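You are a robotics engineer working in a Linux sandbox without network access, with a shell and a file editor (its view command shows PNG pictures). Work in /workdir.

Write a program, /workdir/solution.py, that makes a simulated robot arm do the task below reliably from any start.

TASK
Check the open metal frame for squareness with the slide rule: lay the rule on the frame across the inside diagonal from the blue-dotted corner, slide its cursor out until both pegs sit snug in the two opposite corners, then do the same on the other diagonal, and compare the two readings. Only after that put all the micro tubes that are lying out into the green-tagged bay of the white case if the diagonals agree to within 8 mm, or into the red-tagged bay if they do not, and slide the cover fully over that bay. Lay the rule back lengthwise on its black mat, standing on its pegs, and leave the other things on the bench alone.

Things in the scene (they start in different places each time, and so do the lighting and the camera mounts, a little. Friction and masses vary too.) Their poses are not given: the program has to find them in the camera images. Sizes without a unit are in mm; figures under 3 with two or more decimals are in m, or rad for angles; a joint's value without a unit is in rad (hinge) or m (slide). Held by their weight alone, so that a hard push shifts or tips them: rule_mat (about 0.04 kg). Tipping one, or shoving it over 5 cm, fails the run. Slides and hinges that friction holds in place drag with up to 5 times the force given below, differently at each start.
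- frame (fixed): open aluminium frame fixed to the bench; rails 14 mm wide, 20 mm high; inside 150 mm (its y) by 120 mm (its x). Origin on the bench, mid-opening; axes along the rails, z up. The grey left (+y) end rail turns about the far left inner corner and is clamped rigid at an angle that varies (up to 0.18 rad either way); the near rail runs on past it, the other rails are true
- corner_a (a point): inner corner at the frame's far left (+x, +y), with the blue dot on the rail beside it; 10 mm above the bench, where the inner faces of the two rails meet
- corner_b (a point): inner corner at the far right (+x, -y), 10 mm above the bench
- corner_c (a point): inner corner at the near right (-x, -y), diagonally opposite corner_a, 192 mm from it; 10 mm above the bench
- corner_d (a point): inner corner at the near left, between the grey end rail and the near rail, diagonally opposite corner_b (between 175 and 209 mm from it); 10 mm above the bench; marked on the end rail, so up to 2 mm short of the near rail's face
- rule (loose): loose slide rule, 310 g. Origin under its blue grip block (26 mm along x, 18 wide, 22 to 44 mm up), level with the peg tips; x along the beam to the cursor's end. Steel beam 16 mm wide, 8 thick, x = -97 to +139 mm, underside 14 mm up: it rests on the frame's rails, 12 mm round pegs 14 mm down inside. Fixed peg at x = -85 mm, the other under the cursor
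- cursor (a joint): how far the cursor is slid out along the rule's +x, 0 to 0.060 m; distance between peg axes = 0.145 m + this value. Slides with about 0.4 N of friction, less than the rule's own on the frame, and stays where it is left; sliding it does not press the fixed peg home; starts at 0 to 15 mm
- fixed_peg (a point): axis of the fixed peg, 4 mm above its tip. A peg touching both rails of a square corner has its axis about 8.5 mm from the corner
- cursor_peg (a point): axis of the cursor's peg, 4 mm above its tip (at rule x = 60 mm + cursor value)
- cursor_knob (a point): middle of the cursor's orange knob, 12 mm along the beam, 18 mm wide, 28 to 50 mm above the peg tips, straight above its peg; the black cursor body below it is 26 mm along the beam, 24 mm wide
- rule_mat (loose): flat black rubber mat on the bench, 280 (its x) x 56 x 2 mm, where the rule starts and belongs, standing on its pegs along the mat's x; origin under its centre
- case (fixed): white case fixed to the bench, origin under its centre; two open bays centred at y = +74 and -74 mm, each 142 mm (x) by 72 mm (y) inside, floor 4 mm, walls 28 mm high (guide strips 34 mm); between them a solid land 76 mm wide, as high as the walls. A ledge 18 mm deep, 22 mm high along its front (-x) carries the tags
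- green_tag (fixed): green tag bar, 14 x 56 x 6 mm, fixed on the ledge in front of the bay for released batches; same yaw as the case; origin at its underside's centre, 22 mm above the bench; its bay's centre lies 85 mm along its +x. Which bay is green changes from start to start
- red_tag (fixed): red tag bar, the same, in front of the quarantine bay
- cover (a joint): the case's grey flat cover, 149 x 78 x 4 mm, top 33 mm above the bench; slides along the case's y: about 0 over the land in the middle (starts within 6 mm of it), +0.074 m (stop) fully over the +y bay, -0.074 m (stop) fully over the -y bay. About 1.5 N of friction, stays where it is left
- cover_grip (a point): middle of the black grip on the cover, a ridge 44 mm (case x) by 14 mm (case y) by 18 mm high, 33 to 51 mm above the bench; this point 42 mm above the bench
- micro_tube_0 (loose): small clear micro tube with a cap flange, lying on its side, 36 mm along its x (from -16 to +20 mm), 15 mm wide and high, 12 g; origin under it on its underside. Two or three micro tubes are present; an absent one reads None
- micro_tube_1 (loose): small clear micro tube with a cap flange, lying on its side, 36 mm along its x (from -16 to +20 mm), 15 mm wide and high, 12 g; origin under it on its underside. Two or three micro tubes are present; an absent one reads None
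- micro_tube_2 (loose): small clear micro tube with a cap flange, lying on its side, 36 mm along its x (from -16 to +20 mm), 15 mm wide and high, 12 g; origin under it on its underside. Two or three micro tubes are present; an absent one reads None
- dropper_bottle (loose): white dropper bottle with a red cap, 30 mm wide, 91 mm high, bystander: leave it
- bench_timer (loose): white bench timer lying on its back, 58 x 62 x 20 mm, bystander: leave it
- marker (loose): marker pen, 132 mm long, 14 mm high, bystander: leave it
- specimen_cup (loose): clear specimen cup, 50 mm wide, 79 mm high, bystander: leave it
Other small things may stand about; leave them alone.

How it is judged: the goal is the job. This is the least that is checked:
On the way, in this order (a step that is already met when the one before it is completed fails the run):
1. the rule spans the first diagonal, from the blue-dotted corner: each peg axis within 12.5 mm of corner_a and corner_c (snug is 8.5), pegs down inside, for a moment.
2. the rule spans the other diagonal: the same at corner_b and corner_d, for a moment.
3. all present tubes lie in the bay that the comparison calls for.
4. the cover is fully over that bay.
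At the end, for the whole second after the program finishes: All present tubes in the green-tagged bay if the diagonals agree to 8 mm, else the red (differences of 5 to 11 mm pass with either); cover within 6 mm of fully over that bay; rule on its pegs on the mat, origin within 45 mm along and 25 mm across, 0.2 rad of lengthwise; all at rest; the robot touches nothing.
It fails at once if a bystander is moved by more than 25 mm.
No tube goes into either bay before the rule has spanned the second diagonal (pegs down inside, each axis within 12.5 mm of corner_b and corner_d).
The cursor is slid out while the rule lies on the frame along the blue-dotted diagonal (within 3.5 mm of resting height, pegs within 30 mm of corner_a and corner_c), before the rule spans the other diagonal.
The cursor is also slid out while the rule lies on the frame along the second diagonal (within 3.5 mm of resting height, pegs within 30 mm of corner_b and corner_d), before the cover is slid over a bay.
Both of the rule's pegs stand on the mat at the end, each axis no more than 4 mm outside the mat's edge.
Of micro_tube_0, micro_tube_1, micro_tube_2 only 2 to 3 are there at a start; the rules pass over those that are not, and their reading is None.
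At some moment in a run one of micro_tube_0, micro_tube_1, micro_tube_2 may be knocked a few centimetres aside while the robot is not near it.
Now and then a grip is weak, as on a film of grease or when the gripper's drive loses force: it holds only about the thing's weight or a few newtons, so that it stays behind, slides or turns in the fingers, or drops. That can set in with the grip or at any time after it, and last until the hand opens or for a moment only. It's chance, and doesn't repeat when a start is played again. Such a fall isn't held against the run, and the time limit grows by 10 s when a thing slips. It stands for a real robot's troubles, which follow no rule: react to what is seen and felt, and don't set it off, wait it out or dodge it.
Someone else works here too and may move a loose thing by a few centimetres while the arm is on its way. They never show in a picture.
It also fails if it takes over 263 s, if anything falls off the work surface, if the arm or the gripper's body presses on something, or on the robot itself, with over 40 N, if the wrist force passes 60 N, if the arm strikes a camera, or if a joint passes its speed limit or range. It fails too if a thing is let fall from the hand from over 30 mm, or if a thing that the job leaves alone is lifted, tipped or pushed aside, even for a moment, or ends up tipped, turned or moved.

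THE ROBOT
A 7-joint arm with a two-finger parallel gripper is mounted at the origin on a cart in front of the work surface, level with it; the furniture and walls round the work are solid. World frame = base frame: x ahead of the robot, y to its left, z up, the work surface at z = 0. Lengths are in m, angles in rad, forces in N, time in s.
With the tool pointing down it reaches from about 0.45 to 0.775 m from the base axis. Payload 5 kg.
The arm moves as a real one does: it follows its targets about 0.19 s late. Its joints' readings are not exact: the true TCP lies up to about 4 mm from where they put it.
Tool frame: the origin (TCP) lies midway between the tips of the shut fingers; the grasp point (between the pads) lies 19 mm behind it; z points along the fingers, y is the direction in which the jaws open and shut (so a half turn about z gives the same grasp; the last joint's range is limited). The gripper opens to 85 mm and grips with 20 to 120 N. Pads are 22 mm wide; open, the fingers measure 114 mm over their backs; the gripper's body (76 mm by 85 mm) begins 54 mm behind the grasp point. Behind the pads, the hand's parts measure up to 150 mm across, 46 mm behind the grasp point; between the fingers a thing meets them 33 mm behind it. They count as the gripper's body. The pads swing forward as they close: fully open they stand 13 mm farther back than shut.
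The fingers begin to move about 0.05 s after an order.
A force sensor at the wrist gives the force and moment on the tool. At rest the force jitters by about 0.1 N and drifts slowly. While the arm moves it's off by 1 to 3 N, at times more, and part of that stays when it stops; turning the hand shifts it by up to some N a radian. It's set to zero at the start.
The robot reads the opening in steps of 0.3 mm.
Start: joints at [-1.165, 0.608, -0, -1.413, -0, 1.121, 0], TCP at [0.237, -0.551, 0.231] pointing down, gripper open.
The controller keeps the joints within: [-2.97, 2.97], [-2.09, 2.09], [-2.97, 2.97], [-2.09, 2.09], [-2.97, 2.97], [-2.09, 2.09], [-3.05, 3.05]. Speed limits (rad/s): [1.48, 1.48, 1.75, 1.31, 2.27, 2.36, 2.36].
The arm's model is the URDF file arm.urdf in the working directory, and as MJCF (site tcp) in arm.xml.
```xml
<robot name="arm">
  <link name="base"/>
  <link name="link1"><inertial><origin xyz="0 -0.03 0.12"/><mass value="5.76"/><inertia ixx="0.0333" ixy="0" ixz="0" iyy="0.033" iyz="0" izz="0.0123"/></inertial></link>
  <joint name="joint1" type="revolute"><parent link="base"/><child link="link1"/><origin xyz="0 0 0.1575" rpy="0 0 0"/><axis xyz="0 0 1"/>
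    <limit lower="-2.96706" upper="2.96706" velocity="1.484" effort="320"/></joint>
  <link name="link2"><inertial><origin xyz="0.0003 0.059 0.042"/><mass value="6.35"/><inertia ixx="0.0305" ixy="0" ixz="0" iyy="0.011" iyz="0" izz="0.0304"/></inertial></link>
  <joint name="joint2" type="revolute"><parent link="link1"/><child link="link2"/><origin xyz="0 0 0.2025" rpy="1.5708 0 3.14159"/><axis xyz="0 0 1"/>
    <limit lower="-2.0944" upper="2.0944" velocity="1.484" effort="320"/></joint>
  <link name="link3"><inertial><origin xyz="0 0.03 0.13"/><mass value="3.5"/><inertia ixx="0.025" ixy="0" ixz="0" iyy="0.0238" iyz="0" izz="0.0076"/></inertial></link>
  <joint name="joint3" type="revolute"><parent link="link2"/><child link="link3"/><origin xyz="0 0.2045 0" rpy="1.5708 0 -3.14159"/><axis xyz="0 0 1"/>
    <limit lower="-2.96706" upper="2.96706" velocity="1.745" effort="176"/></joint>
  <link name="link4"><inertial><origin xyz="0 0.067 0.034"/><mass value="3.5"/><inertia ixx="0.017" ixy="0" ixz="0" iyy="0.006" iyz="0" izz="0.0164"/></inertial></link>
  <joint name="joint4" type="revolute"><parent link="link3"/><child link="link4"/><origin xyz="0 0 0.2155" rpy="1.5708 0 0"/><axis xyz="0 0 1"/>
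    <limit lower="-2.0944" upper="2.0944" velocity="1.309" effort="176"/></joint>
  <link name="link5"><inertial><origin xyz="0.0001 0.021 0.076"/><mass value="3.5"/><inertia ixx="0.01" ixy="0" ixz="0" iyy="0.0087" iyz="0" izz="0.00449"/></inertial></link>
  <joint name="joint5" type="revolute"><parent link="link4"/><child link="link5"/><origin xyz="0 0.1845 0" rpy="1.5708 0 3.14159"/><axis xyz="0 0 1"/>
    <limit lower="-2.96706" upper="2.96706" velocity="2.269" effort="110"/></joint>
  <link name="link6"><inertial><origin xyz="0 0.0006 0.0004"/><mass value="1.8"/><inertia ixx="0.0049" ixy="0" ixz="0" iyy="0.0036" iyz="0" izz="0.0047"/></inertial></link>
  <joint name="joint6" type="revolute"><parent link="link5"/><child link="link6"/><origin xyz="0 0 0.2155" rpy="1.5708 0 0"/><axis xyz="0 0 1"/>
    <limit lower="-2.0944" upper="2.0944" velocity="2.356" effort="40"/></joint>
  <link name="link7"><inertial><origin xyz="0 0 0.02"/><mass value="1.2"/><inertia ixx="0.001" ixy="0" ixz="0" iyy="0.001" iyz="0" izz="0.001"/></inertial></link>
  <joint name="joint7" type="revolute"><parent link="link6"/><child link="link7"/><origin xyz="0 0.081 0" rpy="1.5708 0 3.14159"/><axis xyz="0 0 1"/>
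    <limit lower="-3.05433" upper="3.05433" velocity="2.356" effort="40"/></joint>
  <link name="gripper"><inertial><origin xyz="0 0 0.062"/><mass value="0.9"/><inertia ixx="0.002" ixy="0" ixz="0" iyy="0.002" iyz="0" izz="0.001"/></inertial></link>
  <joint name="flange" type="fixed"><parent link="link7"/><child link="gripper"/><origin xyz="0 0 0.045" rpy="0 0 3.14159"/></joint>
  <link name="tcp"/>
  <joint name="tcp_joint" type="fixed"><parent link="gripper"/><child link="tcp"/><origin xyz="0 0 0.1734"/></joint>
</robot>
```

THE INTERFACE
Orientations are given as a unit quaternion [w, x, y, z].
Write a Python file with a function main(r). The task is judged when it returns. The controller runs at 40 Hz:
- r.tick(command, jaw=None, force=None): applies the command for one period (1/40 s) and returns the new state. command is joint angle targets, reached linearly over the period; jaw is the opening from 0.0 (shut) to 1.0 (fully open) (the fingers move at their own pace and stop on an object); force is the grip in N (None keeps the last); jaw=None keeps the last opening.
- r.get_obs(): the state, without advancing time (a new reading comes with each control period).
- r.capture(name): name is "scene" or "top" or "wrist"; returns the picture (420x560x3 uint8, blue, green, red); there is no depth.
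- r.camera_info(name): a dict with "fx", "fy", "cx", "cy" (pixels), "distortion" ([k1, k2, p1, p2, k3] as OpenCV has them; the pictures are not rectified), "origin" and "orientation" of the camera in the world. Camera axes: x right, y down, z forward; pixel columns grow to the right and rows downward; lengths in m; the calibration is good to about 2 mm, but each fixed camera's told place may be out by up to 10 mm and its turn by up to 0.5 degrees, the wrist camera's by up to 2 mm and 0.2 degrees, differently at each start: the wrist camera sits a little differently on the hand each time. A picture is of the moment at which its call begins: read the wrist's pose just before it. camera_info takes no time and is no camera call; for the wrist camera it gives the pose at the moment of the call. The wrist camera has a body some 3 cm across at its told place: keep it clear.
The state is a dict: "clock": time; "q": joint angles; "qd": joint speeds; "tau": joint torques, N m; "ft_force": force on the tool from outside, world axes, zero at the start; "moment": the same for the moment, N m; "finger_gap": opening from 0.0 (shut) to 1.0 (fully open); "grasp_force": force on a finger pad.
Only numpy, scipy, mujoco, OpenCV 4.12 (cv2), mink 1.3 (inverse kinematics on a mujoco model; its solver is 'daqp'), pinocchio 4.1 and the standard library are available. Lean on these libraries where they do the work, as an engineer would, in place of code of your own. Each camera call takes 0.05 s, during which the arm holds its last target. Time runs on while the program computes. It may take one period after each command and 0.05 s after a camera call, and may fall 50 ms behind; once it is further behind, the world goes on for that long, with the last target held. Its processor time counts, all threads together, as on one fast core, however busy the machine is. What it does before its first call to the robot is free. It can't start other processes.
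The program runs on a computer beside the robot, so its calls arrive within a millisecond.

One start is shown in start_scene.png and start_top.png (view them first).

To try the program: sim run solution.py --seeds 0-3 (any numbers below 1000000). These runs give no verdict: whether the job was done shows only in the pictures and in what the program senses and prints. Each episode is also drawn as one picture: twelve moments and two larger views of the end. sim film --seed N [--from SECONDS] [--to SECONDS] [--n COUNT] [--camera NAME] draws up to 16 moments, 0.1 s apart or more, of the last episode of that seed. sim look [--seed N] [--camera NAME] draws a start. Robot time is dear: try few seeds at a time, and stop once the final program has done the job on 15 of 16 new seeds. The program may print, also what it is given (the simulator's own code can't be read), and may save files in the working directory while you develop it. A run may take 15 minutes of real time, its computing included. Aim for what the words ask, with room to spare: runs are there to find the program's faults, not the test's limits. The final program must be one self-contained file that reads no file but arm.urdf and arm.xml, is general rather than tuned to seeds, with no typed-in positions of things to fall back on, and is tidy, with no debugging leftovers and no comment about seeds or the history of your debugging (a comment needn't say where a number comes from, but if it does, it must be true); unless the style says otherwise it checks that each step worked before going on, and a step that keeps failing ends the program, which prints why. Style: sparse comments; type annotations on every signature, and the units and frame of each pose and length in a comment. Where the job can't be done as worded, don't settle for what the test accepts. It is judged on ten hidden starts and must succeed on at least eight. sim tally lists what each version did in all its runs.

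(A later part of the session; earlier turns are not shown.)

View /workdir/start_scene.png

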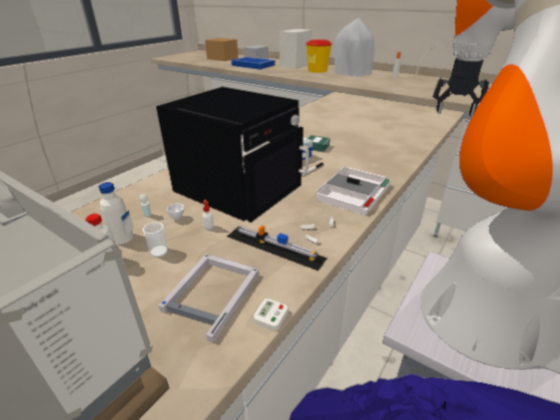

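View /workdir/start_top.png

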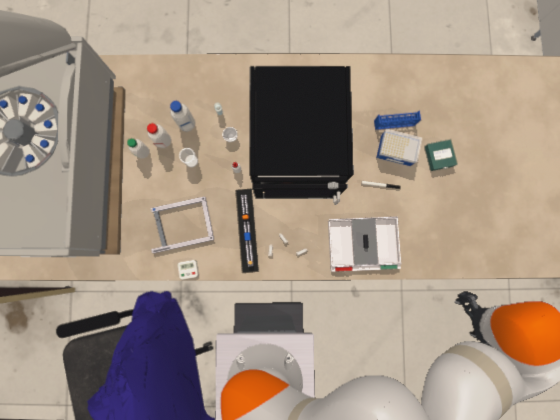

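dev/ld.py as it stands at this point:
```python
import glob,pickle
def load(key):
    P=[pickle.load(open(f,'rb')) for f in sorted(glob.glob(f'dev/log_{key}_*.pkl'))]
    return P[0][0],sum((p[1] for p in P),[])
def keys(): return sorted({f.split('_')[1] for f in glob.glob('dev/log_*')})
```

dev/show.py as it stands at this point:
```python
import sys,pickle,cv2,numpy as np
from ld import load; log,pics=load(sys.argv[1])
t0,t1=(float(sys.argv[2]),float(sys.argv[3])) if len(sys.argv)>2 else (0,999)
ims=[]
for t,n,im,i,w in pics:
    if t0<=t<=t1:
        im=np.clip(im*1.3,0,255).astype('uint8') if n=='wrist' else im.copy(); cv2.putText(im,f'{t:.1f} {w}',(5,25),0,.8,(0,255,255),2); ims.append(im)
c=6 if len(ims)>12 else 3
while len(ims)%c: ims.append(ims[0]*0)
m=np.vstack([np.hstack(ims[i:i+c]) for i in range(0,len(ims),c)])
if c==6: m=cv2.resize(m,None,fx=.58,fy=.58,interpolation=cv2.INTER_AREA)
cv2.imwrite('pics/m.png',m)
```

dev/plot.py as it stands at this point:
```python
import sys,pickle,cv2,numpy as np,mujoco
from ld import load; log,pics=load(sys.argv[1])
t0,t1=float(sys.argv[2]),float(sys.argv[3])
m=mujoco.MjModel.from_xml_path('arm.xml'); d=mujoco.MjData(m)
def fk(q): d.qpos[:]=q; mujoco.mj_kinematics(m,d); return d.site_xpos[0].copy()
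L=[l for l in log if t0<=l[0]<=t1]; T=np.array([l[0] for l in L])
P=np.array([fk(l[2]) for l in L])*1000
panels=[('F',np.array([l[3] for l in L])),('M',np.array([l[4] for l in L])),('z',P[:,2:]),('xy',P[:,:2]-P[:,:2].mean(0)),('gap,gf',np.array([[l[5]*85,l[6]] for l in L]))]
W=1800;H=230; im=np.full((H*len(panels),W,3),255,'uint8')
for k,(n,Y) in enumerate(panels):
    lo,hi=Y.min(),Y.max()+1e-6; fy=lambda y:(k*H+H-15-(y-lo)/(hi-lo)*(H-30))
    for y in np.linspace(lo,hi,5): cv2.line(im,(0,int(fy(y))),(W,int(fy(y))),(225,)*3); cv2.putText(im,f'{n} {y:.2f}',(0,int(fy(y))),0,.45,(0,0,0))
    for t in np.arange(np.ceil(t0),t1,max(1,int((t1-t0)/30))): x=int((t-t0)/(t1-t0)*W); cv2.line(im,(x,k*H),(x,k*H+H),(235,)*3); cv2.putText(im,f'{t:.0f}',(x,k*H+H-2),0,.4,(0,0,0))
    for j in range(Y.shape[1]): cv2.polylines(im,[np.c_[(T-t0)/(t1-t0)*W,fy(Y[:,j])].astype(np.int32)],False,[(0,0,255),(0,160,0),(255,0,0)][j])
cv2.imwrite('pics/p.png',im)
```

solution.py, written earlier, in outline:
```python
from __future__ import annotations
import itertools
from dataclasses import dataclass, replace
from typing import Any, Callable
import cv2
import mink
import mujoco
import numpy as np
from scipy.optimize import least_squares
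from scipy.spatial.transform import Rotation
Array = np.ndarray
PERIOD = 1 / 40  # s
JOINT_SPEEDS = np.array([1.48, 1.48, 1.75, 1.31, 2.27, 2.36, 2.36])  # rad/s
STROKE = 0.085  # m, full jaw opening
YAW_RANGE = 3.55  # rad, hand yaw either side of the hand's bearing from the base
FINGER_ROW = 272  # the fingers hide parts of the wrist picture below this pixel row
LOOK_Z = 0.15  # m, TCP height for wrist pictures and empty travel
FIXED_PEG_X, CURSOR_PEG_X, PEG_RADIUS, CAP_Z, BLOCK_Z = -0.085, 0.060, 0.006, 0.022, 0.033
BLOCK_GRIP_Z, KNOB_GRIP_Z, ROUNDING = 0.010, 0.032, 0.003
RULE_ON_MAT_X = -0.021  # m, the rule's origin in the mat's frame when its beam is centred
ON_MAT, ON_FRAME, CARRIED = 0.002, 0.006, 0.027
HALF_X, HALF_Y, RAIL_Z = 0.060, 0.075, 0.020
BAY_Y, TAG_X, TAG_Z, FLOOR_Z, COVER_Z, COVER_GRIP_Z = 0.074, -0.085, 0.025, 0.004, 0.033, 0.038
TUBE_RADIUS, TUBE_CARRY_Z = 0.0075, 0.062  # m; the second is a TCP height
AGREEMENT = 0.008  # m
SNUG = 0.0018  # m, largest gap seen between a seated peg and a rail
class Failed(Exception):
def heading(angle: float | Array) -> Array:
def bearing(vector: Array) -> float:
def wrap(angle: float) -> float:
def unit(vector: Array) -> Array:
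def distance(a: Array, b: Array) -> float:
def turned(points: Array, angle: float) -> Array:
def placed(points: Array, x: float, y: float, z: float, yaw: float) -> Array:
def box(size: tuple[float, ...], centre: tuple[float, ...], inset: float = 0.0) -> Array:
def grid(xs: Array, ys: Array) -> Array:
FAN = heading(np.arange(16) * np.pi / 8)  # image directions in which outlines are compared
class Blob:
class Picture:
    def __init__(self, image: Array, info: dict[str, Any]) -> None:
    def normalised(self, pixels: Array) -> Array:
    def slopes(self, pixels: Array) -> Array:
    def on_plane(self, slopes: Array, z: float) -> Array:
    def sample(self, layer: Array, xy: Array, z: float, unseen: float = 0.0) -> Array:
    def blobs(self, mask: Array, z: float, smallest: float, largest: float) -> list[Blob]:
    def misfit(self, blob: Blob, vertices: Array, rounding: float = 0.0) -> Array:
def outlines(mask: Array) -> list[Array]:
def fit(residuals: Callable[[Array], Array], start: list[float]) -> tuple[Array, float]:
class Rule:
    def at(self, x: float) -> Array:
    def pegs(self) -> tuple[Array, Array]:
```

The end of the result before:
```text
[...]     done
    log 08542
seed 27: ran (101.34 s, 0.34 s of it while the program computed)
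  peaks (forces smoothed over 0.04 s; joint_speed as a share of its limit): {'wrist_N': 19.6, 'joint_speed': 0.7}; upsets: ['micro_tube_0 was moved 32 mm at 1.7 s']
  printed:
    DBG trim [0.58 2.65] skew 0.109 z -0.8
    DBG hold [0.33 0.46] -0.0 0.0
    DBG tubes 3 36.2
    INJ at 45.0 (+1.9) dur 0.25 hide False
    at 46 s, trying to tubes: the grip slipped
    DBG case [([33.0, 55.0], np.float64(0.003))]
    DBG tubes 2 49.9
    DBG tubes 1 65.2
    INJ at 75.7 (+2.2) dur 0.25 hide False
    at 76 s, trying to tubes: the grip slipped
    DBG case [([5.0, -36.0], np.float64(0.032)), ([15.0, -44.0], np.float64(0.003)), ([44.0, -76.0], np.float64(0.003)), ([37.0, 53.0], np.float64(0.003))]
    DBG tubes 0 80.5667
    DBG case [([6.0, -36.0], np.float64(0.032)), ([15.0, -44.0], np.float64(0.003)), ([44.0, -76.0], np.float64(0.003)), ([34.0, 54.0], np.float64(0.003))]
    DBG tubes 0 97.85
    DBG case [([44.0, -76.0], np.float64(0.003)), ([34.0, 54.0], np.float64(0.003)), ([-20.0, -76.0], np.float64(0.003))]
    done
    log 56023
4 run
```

```bash
cd /workdir; cat > dev/t8.py <<'E'
import sys; sys.path[:0]=['.','dev']; from solution import *; from ld import *
o=[]
for k in ('21434','62488'):
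    log,pics=load(k); t,n,im,i,w=pics[0]; P=Picture(im,i)
    print([[(b.xy.round(3),round(b.area)) for b in P.blobs(m,TAG_Z,10,2500)] for m in (P.green,P.red)])
    v=im.copy(); v[P.green]=(0,255,0); v[P.red]=(0,0,255); o.append(cv2.resize(np.vstack([im[190:290,310:430],v[190:290,310:430]]),None,fx=4,fy=4,interpolation=0)); print(im[250:275:2,335:400:8].tolist()[8])
log,pics=load('22401'); c=find_case(Picture(*[p for p in pics if p[4]=='look_at_case'][0][2:4]))
t,n,im,i,w=[p for p in pics if p[4]=='look_at_bench'][0]; P=Picture(im,i); print(tubes_on_bench(P,patch_of_bench(np.array([.47,-.07]),160),c))
o.append(cv2.resize(im,None,fx=800/420,fy=800/420)); cv2.imwrite('pics/a.png',np.hstack(o))
E
python dev/t8.py; python dev/show.py 83248 10 77; cp pics/m.png pics/b.png; python dev/plot.py 83248 12 52; cp pics/p.png pics/c.png; python dev/plot.py 08542 42 50; python dev/show.py 56023 45 102; wc -l solution.py
```

View /workdir/pics/a.png

View /workdir/pics/b.png

View /workdir/pics/c.png

View /workdir/pics/p.png

View /workdir/pics/m.png

```text
[[(array([ 0.719, -0.638]), 551), (array([0.78 , 0.441]), 654), (array([ 0.777, -0.628]), 546)], [(array([ 0.338, -0.263]), 318), (array([0.719, 0.087]), 179), (array([0.831, 0.373]), 965)]]
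[[96, 105, 112], [100, 109, 116], [97, 106, 111], [113, 124, 127], [153, 164, 169], [141, 153, 157], [143, 156, 156], [174, 185, 187], [185, 199, 207]]
[[(array([ 0.36 , -0.396]), 160), (array([0.773, 0.444]), 505)], [(array([ 0.368, -0.253]), 441), (array([0.716, 0.101]), 179), (array([0.823, 0.377]), 856)]]
[[100, 118, 132], [101, 119, 135], [110, 129, 145], [104, 124, 140], [89, 105, 118], [89, 105, 118], [89, 104, 118], [88, 104, 117], [123, 148, 169]]
[Tube(xy=array([ 0.42444371, -0.11965467]), z=np.float64(-0.0014330895500110224), yaw=2.266918776667813), Tube(xy=array([ 0.48317279, -0.12953927]), z=np.float64(-0.0014330895500110224), yaw=2.079983354120142), Tube(xy=array([ 0.39573848, -0.03096442]), z=np.float64(-0.0014330895500110224), yaw=2.6287492488495263), Tube(xy=array([0.5450045 , 0.02032307]), z=np.float64(-0.0014330895500110224), yaw=2.767336964895985)]
1085 solution.py
```

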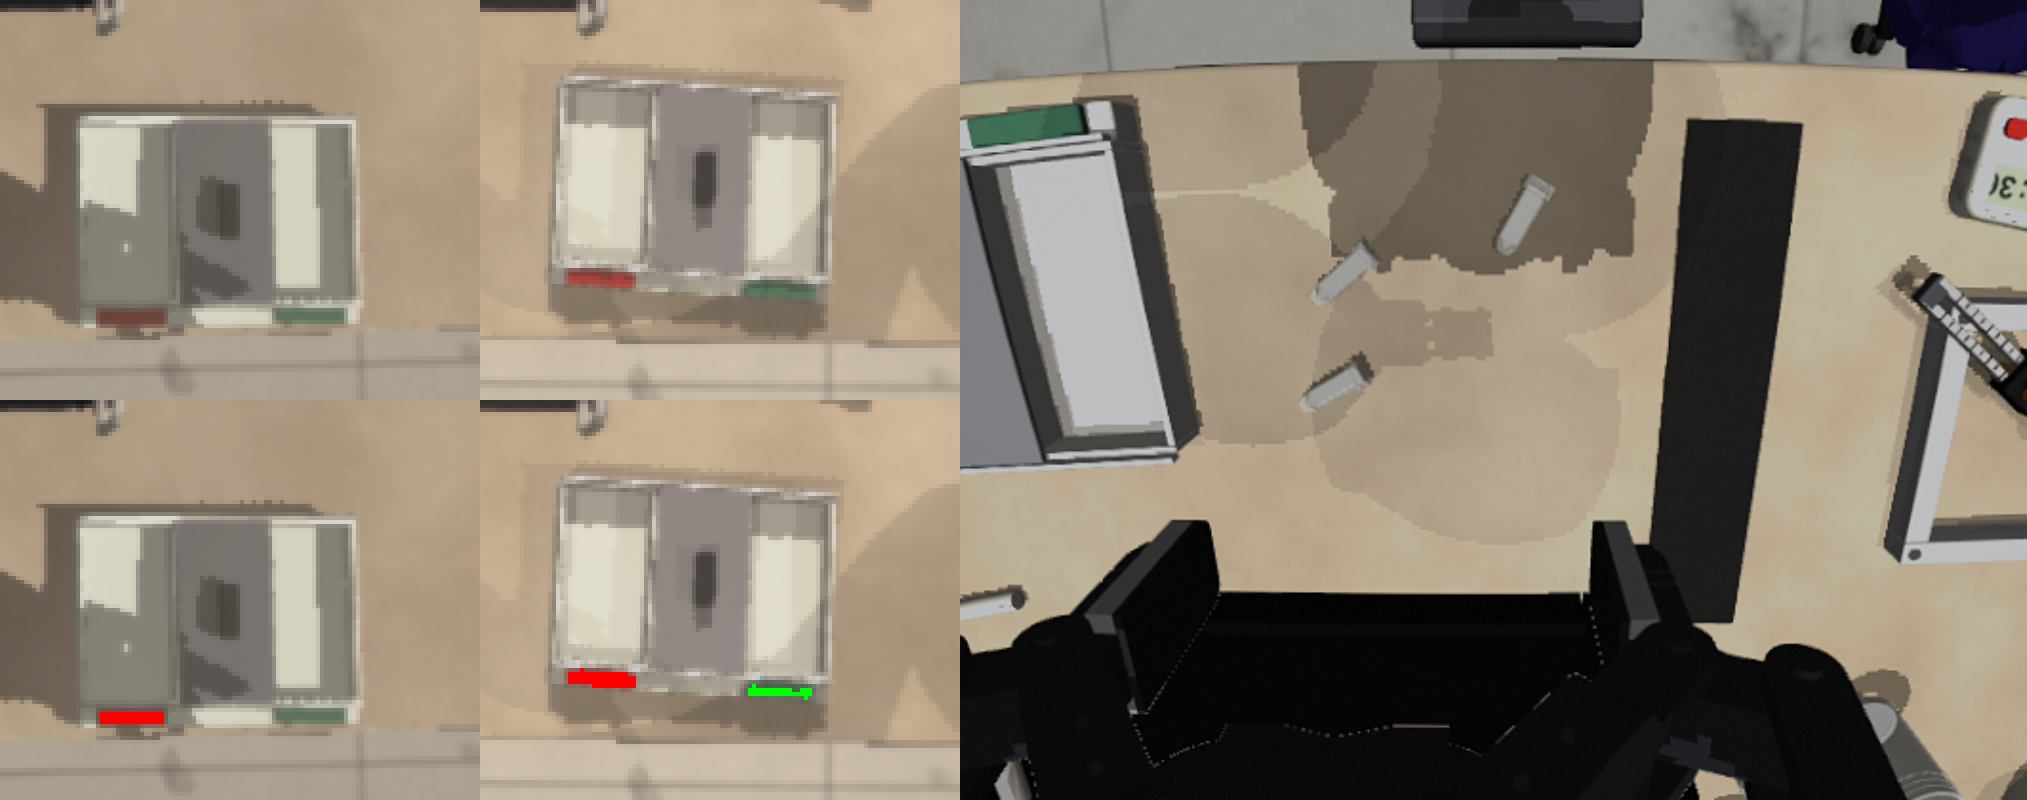

